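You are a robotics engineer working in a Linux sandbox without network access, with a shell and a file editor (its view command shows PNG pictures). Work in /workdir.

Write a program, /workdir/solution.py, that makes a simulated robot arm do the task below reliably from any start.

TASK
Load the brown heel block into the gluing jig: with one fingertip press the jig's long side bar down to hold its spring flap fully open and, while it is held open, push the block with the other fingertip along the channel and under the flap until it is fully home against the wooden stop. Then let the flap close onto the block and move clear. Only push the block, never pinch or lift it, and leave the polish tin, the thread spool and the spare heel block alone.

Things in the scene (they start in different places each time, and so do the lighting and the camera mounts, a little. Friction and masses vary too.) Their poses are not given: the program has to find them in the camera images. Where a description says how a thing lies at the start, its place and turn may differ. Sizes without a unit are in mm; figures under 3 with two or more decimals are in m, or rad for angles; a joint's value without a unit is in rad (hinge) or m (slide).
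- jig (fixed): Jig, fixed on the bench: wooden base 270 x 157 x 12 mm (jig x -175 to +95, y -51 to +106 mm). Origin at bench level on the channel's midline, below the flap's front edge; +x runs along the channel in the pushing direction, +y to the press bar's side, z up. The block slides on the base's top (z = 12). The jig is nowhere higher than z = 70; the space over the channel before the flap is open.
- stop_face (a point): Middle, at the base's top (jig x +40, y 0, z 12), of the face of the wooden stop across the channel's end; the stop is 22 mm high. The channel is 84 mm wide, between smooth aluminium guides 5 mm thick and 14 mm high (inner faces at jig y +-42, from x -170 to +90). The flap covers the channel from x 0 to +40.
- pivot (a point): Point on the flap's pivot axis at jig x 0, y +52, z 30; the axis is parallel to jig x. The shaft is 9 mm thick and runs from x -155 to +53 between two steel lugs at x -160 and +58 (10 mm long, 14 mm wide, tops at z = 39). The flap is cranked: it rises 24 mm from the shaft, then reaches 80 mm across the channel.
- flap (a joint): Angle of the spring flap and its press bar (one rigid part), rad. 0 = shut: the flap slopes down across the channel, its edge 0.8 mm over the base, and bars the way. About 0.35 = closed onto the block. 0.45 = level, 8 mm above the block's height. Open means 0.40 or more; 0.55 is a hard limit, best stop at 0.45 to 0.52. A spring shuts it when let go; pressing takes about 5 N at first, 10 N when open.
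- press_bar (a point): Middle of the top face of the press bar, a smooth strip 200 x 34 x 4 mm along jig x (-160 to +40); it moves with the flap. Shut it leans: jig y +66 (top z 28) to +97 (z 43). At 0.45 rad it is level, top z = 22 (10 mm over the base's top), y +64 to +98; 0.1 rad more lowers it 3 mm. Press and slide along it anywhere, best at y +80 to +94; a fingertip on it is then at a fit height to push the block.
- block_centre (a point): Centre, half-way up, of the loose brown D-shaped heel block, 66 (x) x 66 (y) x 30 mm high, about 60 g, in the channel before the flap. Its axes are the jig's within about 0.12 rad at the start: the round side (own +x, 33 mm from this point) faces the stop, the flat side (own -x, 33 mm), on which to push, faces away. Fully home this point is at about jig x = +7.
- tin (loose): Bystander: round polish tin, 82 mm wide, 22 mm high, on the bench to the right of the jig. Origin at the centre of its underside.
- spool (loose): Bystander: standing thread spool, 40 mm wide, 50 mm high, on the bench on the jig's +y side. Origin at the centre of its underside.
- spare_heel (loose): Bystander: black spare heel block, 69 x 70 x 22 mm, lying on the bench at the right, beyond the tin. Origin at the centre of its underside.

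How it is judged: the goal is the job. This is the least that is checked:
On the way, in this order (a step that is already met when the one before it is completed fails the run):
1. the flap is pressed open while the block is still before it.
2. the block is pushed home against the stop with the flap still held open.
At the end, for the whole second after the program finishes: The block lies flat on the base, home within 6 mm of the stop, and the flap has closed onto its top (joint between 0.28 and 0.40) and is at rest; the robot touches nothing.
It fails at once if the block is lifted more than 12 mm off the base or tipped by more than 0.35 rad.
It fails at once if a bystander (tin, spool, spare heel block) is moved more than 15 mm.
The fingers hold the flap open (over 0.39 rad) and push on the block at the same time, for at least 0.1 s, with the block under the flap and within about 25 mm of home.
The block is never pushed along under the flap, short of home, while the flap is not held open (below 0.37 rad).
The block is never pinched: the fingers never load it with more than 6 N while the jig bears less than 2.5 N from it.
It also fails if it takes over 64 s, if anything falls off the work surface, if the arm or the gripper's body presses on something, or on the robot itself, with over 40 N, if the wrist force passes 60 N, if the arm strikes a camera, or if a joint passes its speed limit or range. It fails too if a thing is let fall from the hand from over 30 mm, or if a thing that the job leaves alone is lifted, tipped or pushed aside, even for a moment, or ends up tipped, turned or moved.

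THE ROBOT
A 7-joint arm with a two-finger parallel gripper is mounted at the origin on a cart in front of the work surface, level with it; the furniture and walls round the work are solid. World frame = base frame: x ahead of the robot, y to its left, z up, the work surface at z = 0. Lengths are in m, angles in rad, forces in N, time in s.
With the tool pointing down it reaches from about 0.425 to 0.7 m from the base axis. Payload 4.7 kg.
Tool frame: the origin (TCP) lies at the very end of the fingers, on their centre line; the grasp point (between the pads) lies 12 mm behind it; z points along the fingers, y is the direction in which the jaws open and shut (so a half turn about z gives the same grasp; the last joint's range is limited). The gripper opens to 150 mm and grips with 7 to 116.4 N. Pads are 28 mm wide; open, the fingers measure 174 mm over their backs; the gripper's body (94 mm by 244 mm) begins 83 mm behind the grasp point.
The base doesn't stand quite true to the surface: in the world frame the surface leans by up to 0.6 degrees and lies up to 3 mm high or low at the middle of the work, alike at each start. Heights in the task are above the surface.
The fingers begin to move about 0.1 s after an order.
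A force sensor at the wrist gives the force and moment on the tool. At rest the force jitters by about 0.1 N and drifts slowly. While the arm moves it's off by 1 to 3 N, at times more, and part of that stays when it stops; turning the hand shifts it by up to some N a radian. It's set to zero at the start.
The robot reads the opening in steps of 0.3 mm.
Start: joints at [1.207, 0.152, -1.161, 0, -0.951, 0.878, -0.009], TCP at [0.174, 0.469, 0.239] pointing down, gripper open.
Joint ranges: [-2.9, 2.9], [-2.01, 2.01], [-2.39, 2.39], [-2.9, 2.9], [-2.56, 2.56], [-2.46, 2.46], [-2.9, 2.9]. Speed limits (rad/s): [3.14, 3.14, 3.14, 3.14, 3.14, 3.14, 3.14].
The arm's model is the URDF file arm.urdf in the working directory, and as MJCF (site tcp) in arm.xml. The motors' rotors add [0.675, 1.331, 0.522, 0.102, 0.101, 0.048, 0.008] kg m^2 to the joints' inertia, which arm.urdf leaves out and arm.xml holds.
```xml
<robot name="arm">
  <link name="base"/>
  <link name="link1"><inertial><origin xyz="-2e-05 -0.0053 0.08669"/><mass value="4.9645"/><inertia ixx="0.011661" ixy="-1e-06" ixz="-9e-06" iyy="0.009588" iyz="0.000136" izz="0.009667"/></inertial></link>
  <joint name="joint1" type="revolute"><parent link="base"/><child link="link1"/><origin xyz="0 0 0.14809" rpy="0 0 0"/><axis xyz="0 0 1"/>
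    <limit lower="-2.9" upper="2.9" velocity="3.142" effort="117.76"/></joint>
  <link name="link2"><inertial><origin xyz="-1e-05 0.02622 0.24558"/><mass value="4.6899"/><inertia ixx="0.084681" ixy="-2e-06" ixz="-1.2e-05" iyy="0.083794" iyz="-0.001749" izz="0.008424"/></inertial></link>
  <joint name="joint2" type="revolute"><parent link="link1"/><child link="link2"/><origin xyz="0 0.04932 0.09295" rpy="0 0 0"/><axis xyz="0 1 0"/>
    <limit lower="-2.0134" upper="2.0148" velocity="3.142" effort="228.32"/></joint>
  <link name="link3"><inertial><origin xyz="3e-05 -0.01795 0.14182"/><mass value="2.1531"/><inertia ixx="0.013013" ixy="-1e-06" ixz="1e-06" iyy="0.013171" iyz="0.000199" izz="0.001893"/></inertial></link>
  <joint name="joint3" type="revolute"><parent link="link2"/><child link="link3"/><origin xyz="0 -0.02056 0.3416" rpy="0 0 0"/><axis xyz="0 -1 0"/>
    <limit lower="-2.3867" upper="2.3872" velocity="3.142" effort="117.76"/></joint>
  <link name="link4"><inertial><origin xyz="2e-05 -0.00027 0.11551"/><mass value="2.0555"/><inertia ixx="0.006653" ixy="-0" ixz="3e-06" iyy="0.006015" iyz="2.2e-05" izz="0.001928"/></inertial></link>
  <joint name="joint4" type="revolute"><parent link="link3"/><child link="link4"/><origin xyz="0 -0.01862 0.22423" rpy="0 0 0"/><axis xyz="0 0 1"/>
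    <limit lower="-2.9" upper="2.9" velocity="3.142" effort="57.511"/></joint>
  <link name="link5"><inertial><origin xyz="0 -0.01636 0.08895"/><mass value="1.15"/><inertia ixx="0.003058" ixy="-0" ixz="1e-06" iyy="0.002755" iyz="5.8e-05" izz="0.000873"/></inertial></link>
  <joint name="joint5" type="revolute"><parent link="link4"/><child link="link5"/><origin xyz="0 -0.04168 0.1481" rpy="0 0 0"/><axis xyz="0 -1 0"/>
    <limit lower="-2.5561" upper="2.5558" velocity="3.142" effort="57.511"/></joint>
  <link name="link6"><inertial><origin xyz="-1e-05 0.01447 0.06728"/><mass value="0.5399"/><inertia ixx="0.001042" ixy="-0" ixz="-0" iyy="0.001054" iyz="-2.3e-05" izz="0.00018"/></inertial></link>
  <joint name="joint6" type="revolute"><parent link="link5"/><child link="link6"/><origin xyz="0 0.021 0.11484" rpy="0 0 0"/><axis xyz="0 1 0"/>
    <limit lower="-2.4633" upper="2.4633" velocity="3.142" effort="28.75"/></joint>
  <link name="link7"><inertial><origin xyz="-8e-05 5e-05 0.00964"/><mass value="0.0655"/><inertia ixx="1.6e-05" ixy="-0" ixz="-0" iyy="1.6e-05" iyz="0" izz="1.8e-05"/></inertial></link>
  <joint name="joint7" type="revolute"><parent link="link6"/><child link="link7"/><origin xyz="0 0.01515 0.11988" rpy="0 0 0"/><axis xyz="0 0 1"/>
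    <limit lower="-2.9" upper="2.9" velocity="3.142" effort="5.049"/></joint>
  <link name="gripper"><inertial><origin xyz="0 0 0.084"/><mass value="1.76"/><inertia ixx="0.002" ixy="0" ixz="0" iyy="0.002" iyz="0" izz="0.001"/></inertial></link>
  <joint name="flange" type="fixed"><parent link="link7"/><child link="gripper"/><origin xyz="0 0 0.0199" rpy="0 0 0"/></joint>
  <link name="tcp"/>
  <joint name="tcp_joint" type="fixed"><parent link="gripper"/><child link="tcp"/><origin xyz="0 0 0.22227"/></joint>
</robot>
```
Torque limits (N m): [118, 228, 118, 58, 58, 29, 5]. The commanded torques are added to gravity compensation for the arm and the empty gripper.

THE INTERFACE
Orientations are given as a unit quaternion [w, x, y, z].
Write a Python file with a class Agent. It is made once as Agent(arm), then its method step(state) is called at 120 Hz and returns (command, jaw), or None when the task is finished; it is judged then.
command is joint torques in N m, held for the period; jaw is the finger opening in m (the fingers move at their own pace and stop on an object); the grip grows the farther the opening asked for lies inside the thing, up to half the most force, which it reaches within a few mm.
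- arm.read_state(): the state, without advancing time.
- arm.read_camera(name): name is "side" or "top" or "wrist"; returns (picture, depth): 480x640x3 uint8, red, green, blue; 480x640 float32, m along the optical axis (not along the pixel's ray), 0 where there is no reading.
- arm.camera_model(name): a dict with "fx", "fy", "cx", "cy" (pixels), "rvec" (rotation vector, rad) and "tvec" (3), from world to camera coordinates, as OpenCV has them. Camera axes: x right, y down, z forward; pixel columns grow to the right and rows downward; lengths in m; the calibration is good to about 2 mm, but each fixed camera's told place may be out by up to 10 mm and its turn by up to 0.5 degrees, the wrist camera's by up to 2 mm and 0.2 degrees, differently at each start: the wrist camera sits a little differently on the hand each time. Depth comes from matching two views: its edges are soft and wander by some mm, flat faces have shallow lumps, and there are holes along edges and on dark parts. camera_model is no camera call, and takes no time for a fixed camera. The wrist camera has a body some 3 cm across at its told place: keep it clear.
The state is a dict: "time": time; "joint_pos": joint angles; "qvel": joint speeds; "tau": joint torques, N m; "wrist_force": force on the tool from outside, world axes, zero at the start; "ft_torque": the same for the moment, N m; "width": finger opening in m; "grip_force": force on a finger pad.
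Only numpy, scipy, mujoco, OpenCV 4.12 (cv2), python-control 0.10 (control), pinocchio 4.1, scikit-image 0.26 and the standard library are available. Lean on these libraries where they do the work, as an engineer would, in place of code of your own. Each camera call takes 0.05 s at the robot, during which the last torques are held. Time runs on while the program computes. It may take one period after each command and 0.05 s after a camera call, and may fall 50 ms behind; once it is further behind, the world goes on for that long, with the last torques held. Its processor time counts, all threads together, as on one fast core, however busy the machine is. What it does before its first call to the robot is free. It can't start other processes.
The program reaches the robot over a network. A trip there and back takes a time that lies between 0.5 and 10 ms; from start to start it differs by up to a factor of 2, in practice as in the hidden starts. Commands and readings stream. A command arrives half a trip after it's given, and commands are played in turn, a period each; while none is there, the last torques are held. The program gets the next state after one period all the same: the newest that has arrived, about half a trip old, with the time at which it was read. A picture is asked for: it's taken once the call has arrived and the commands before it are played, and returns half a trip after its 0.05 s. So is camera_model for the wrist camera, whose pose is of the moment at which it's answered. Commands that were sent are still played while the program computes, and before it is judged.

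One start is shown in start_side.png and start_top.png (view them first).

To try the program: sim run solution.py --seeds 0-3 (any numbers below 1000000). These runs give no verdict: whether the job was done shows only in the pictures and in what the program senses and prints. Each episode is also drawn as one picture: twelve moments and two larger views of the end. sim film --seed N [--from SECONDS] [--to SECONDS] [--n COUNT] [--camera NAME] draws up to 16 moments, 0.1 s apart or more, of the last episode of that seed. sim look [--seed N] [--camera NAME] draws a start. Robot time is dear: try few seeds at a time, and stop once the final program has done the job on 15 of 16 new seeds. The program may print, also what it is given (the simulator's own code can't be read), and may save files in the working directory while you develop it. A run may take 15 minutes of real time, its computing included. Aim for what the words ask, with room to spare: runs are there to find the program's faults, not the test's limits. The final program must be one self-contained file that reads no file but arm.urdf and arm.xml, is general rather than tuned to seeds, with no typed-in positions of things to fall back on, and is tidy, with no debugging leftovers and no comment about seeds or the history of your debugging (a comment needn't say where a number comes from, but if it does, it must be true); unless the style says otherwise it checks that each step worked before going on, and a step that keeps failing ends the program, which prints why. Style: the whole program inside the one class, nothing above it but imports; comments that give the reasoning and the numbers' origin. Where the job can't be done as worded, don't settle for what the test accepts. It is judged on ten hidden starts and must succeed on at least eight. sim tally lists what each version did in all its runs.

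View /workdir/start_side.png

View /workdir/start_top.png

```bash
cd /workdir; ls -la; cat arm.xml; sim --help; nproc
```

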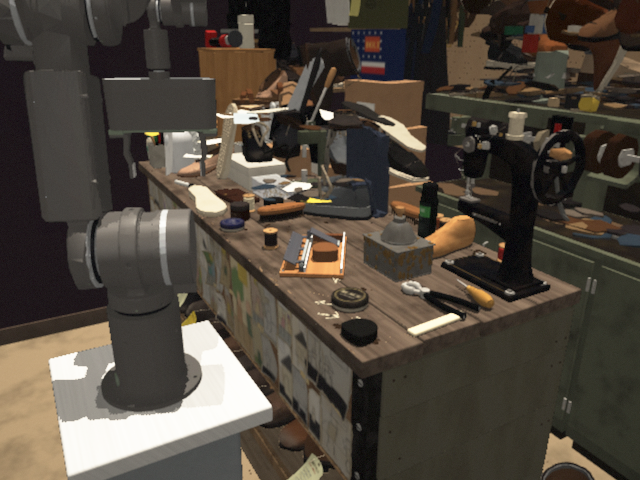

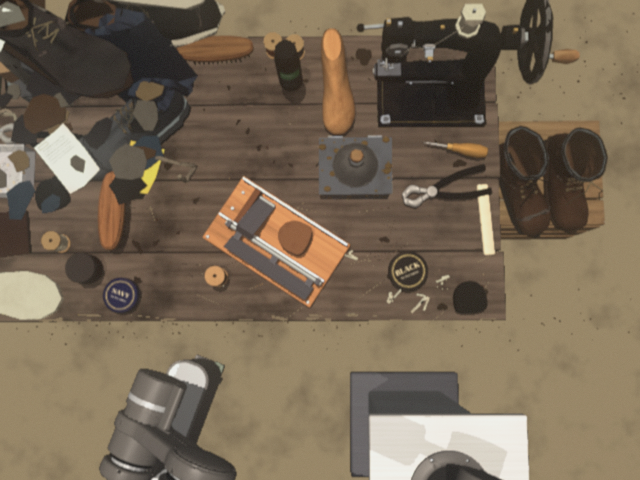

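```text
total 924
drwxr-xr-x  3 agent agent   4096 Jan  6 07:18 .
drwxr-xr-x 23 root  root    4096 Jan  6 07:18 ..
-rw-r--r--  1 agent agent   3478 Jan  1  1970 arm.urdf
-rw-r--r--  1 agent agent   2418 Jan  1  1970 arm.xml
drwxr-xr-x  2 agent agent   4096 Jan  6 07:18 pics
-rw-r--r--  1 agent agent 479863 Jan  1  1970 start_side.png
-rw-r--r--  1 agent agent 439777 Jan  1  1970 start_top.png
<mujoco model="arm">
  <compiler angle="radian" eulerseq="XYZ"/>
  <worldbody>
    <body name="link1" pos="0 0 0.14809" euler="0 0 0">
      <joint name="joint1" axis="0 0 1" range="-2.9 2.9" armature="0.675"/>
      <inertial pos="-2e-05 -0.0053 0.08669" mass="4.9645" fullinertia="0.011661 0.009588 0.009667 -1e-06 -9e-06 0.000136"/>
      <body name="link2" pos="0 0.04932 0.09295" euler="0 0 0">
        <joint name="joint2" axis="0 1 0" range="-2.0134 2.0148" armature="1.33"/>
        <inertial pos="-1e-05 0.02622 0.24558" mass="4.6899" fullinertia="0.084681 0.083794 0.008424 -2e-06 -1.2e-05 -0.001749"/>
        <body name="link3" pos="0 -0.02056 0.3416" euler="0 0 0">
          <joint name="joint3" axis="0 -1 0" range="-2.3867 2.3872" armature="0.522"/>
          <inertial pos="3e-05 -0.01795 0.14182" mass="2.1531" fullinertia="0.013013 0.013171 0.001893 -1e-06 1e-06 0.000199"/>
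          <body name="link4" pos="0 -0.01862 0.22423" euler="0 0 0">
            <joint name="joint4" axis="0 0 1" range="-2.9 2.9" armature="0.102"/>
            <inertial pos="2e-05 -0.00027 0.11551" mass="2.0555" fullinertia="0.006653 0.006015 0.001928 -0 3e-06 2.2e-05"/>
            <body name="link5" pos="0 -0.04168 0.1481" euler="0 0 0">
              <joint name="joint5" axis="0 -1 0" range="-2.5561 2.5558" armature="0.101"/>
              <inertial pos="0 -0.01636 0.08895" mass="1.15" fullinertia="0.003058 0.002755 0.000873 -0 1e-06 5.8e-05"/>
              <body name="link6" pos="0 0.021 0.11484" euler="0 0 0">
                <joint name="joint6" axis="0 1 0" range="-2.4633 2.4633" armature="0.0482"/>
                <inertial pos="-1e-05 0.01447 0.06728" mass="0.5399" fullinertia="0.001042 0.001054 0.00018 -0 -0 -2.3e-05"/>
                <body name="link7" pos="0 0.01515 0.11988" euler="0 0 0">
                  <joint name="joint7" axis="0 0 1" range="-2.9 2.9" armature="0.00786"/>
                  <inertial pos="-8e-05 5e-05 0.00964" mass="0.0655" fullinertia="1.6e-05 1.6e-05 1.8e-05 -0 -0 0"/>
                  <body name="gripper" pos="0 0 0.0199" euler="0 0 0">
                    <inertial pos="0 0 0.084" mass="1.76" diaginertia="0.002 0.002 0.001"/>
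                    <site name="tcp" pos="0 0 0.22227"/>
                  </body>
                </body>
              </body>
            </body>
          </body>
        </body>
      </body>
    </body>
  </worldbody>
</mujoco>usage: sim [-h] {run,look,film,tally} ...

positional arguments:
  {run,look,film,tally}

options:
  -h, --help            show this help message and exit
4
```

```bash
cd /workdir; sim run --help; sim look --help; sim film --help; for s in 1 2 3 4 5 6; do sim look --seed $s --camera top; done; sim look --seed 1 --camera wrist; ls pics
```

```text
usage: sim run [-h] [--seeds SEEDS] [--film] program

positional arguments:
  program

options:
  -h, --help     show this help message and exit
  --seeds SEEDS
  --film
usage: sim look [-h] [--seed SEED] [--camera CAMERA]

options:
  -h, --help       show this help message and exit
  --seed SEED
  --camera CAMERA
usage: sim film [-h] [--seed SEED] [--from START] [--to STOP] [--n N]
                [--camera CAMERA]

options:
  -h, --help       show this help message and exit
  --seed SEED
  --from START
  --to STOP
  --n N
  --camera CAMERA
picture: /workdir/pics/look_1.png
picture: /workdir/pics/look_2.png
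picture: /workdir/pics/look_3.png
picture: /workdir/pics/look_4.png
picture: /workdir/pics/look_5.png
picture: /workdir/pics/look_6.png
picture: /workdir/pics/look_7.png
look_1.png
look_2.png
look_3.png
look_4.png
look_5.png
look_6.png
look_7.png
```

```bash
cd /workdir; python3 -c "
import cv2,numpy as np
im=[cv2.imread(f'pics/look_{i}.png') for i in range(1,7)]
print([i.shape for i in im])
cv2.imwrite('m.png',np.vstack([np.hstack(im[:3]),np.hstack(im[3:])]))"
```

View /workdir/m.png

View /workdir/pics/look_7.png

```text
[(480, 640, 3), (480, 640, 3), (480, 640, 3), (480, 640, 3), (480, 640, 3), (480, 640, 3)]
```

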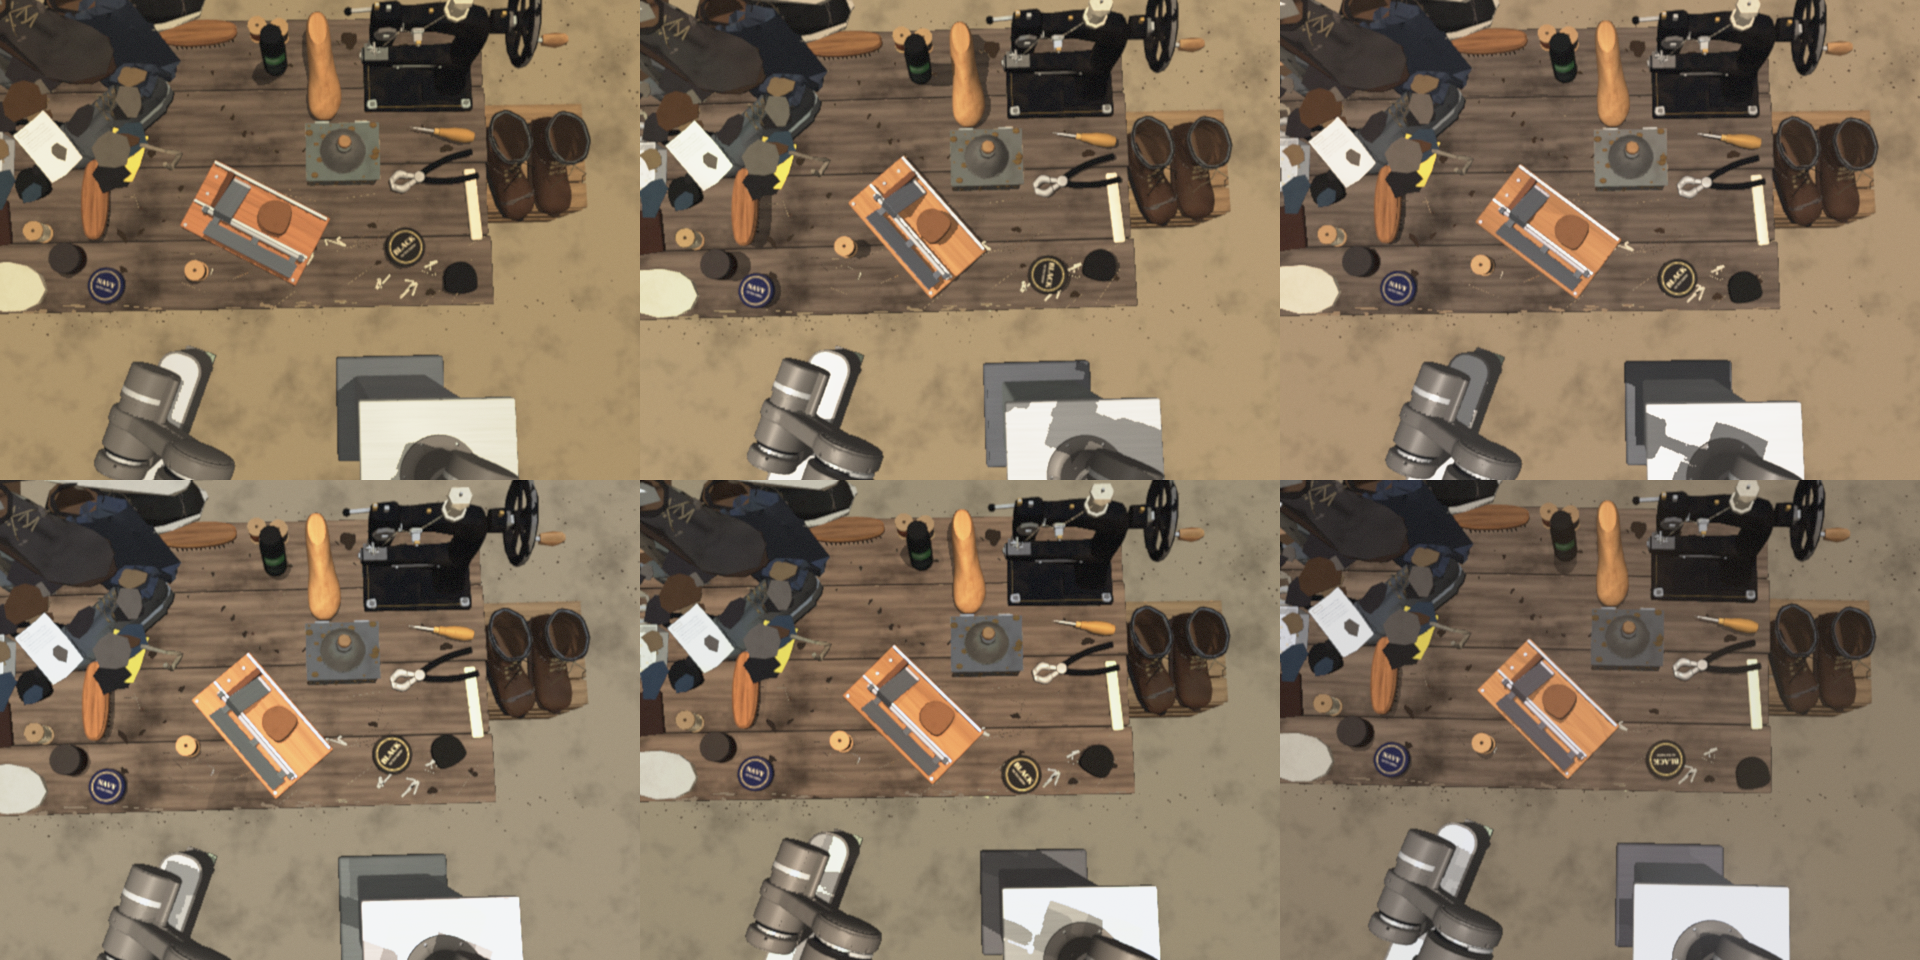

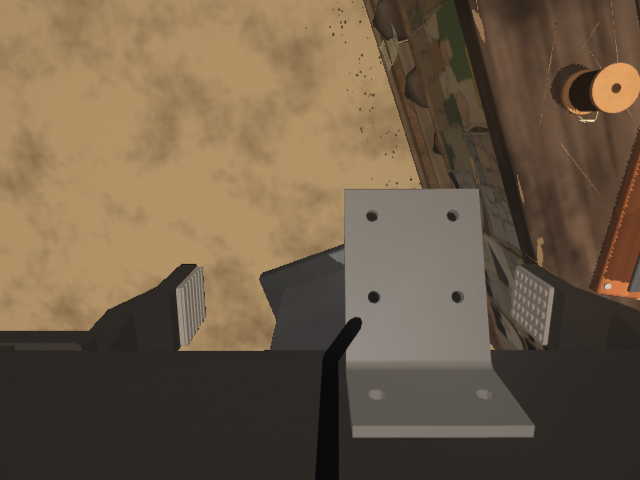

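```bash
cd /workdir; mkdir -p d; cat > grab.py <<'E'
import numpy as np, pickle, time
class Agent:
    def __init__(s, arm):
        s.arm=arm; s.n=0
    def step(s, st):
        if s.n==0:
            print(st)
            o={'st':st}
            for c in ('top','side','wrist'):
                o[c]=(s.arm.read_camera(c), s.arm.camera_model(c)); print(c,o[c][1])
            print(s.arm.read_state())
            pickle.dump(o,open(f'/workdir/d/g_{time.time():.3f}.pkl','wb'))
        s.n+=1
        if s.n>3: return None
        return -5*np.array(st['qvel'])*np.array([1,1,1,.2,.2,.1,.02]),0.15
E
sim run grab.py --seeds 1-2; ls d pics
```

```text
seed 1: ran (1.47 s)
  peaks (forces smoothed over 0.04 s; joint_speed as a share of its limit): {'wrist_N': 3.33, 'joint_speed': 0.03}
  printed:
    {'time': 0.0, 'joint_pos': array([ 1.20648117,  0.15830816, -1.17081483,  0.00443419, -0.95607928,
            0.88218532, -0.00932044]), 'qvel': array([-0.00303429, -0.000157  ,  0.00379557,  0.00293658,  0.0020857 ,
            0.00276779,  0.00154711]), 'tau': array([-2.45396243e-02, -2.82852085e+01,  2.28741881e+01, -8.77130337e-01,
            2.77675622e+00,  5.02374689e-02,  7.23207995e-03]), 'wrist_force': array([0., 0., 0.]), 'ft_torque': array([ 0.00596299, -0.01364304,  0.00403643]), 'grip_force': 0.0, 'width': 0.149927}
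    top {'fx': 655.5059713974662, 'fy': 655.5059713974662, 'cx': 320.3880084840355, 'cy': 241.93901394049593, 'rvec': array([ 2.16015266, -2.20087224,  0.10810869]), 'tvec': array([0.2523984 , 0.46258163, 1.31795571])}
    side {'fx': 539.3276202192776, 'fy': 539.3276202192776, 'cx': 322.0375261055641, 'cy': 243.0281489069647, 'rvec': array([ 1.94117278, -0.53243597,  0.33021113]), 'tvec': array([-0.30844753,  0.21181878,  0.92887563])}
    wrist {'fx': 435.553833873484, 'fy': 435.553833873484, 'cx': 320.5982190804155, 'cy': 237.29489200625724, 'rvec': array([-2.84651527,  0.50675725,  0.07008973]), 'tvec': array([0.01941551, 0.44644615, 0.56027823])}
    {'time': 0.15, 'joint_pos': array([ 1.20650777,  0.15828456, -1.17072325,  0.00444669, -0.95608923,
            0.87731596, -0.00931463]), 'qvel': array([-0.00054731, -0.00163722,  0.00037147,  0.00121494, -0.00250089,
           -0.00185418,  0.00135734]), 'tau': array([-1.82038245e-02, -3.03615923e+01,  2.47781700e+01, -7.29056511e-01,
            2.76211928e+00,  3.52556300e-02, -5.05062696e-04]), 'wrist_force': array([-0.40049512,  0.87797467,  0.05032248]), 'ft_torque': array([0.02693203, 0.00616851, 0.01734193]), 'grip_force': 0.0, 'width': 0.149927}
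seed 2: ran (1.47 s)
  peaks (forces smoothed over 0.04 s; joint_speed as a share of its limit): {'wrist_N': 3.33, 'joint_speed': 0.03}
  printed:
    {'time': 0.0, 'joint_pos': array([ 1.20649585,  0.15830853, -1.17080782,  0.00444403, -0.95609115,
            0.88219407, -0.00931317]), 'qvel': array([ 0.00217501,  0.00125007,  0.00210134, -0.0026853 ,  0.00165035,
            0.00096835,  0.00045698]), 'tau': array([-2.57690589e-02, -2.82926117e+01,  2.28621336e+01, -8.86819354e-01,
            2.77178123e+00,  4.76871548e-02, -1.36571906e-03]), 'wrist_force': array([0., 0., 0.]), 'ft_torque': array([ 0.00150176,  0.00783477, -0.00426711]), 'grip_force': 0.0, 'width': 0.149927}
    top {'fx': 655.5059713974662, 'fy': 655.5059713974662, 'cx': 320.3880084840355, 'cy': 241.93901394049593, 'rvec': array([ 2.13190267, -2.19670516,  0.12268585]), 'tvec': array([0.25935425, 0.48311408, 1.33935469])}
    side {'fx': 539.3276202192776, 'fy': 539.3276202192776, 'cx': 322.0375261055641, 'cy': 243.0281489069647, 'rvec': array([ 1.90076078, -0.5183487 ,  0.32802444]), 'tvec': array([-0.30600543,  0.24771136,  0.91973967])}
    wrist {'fx': 435.553833873484, 'fy': 435.553833873484, 'cx': 320.5982190804155, 'cy': 237.29489200625724, 'rvec': array([-2.84651527,  0.50675725,  0.07008973]), 'tvec': array([0.01941929, 0.44644995, 0.56027494])}
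    {'time': 0.15, 'joint_pos': array([ 1.20651813,  0.15827984, -1.17071889,  0.00445837, -0.95608032,
            0.87731044, -0.00931913]), 'qvel': array([-0.00233704,  0.00055264, -0.00012912, -0.00223822,  0.00253955,
           -0.00072428, -0.00300031]), 'tau': array([-8.74345614e-03, -3.03450369e+01,  2.47754674e+01, -7.45898937e-01,
            2.75509025e+00,  3.97164405e-02, -6.51138014e-03]), 'wrist_force': array([-0.37075298,  0.3047946 , -0.32237156]), 'ft_torque': array([-0.01366114,  0.01738977,  0.02132203]), 'grip_force': 0.0, 'width': 0.149927}
seed 1 drawn, picture: /workdir/pics/film_2_1.png
seed 2 drawn, picture: /workdir/pics/film_2_2.png
2 run
d:
g_1799219970.269.pkl
g_1799219970.631.pkl

pics:
film_2_1.png
film_2_2.png
look_1.png
look_2.png
look_3.png
look_4.png
look_5.png
look_6.png
look_7.png
```

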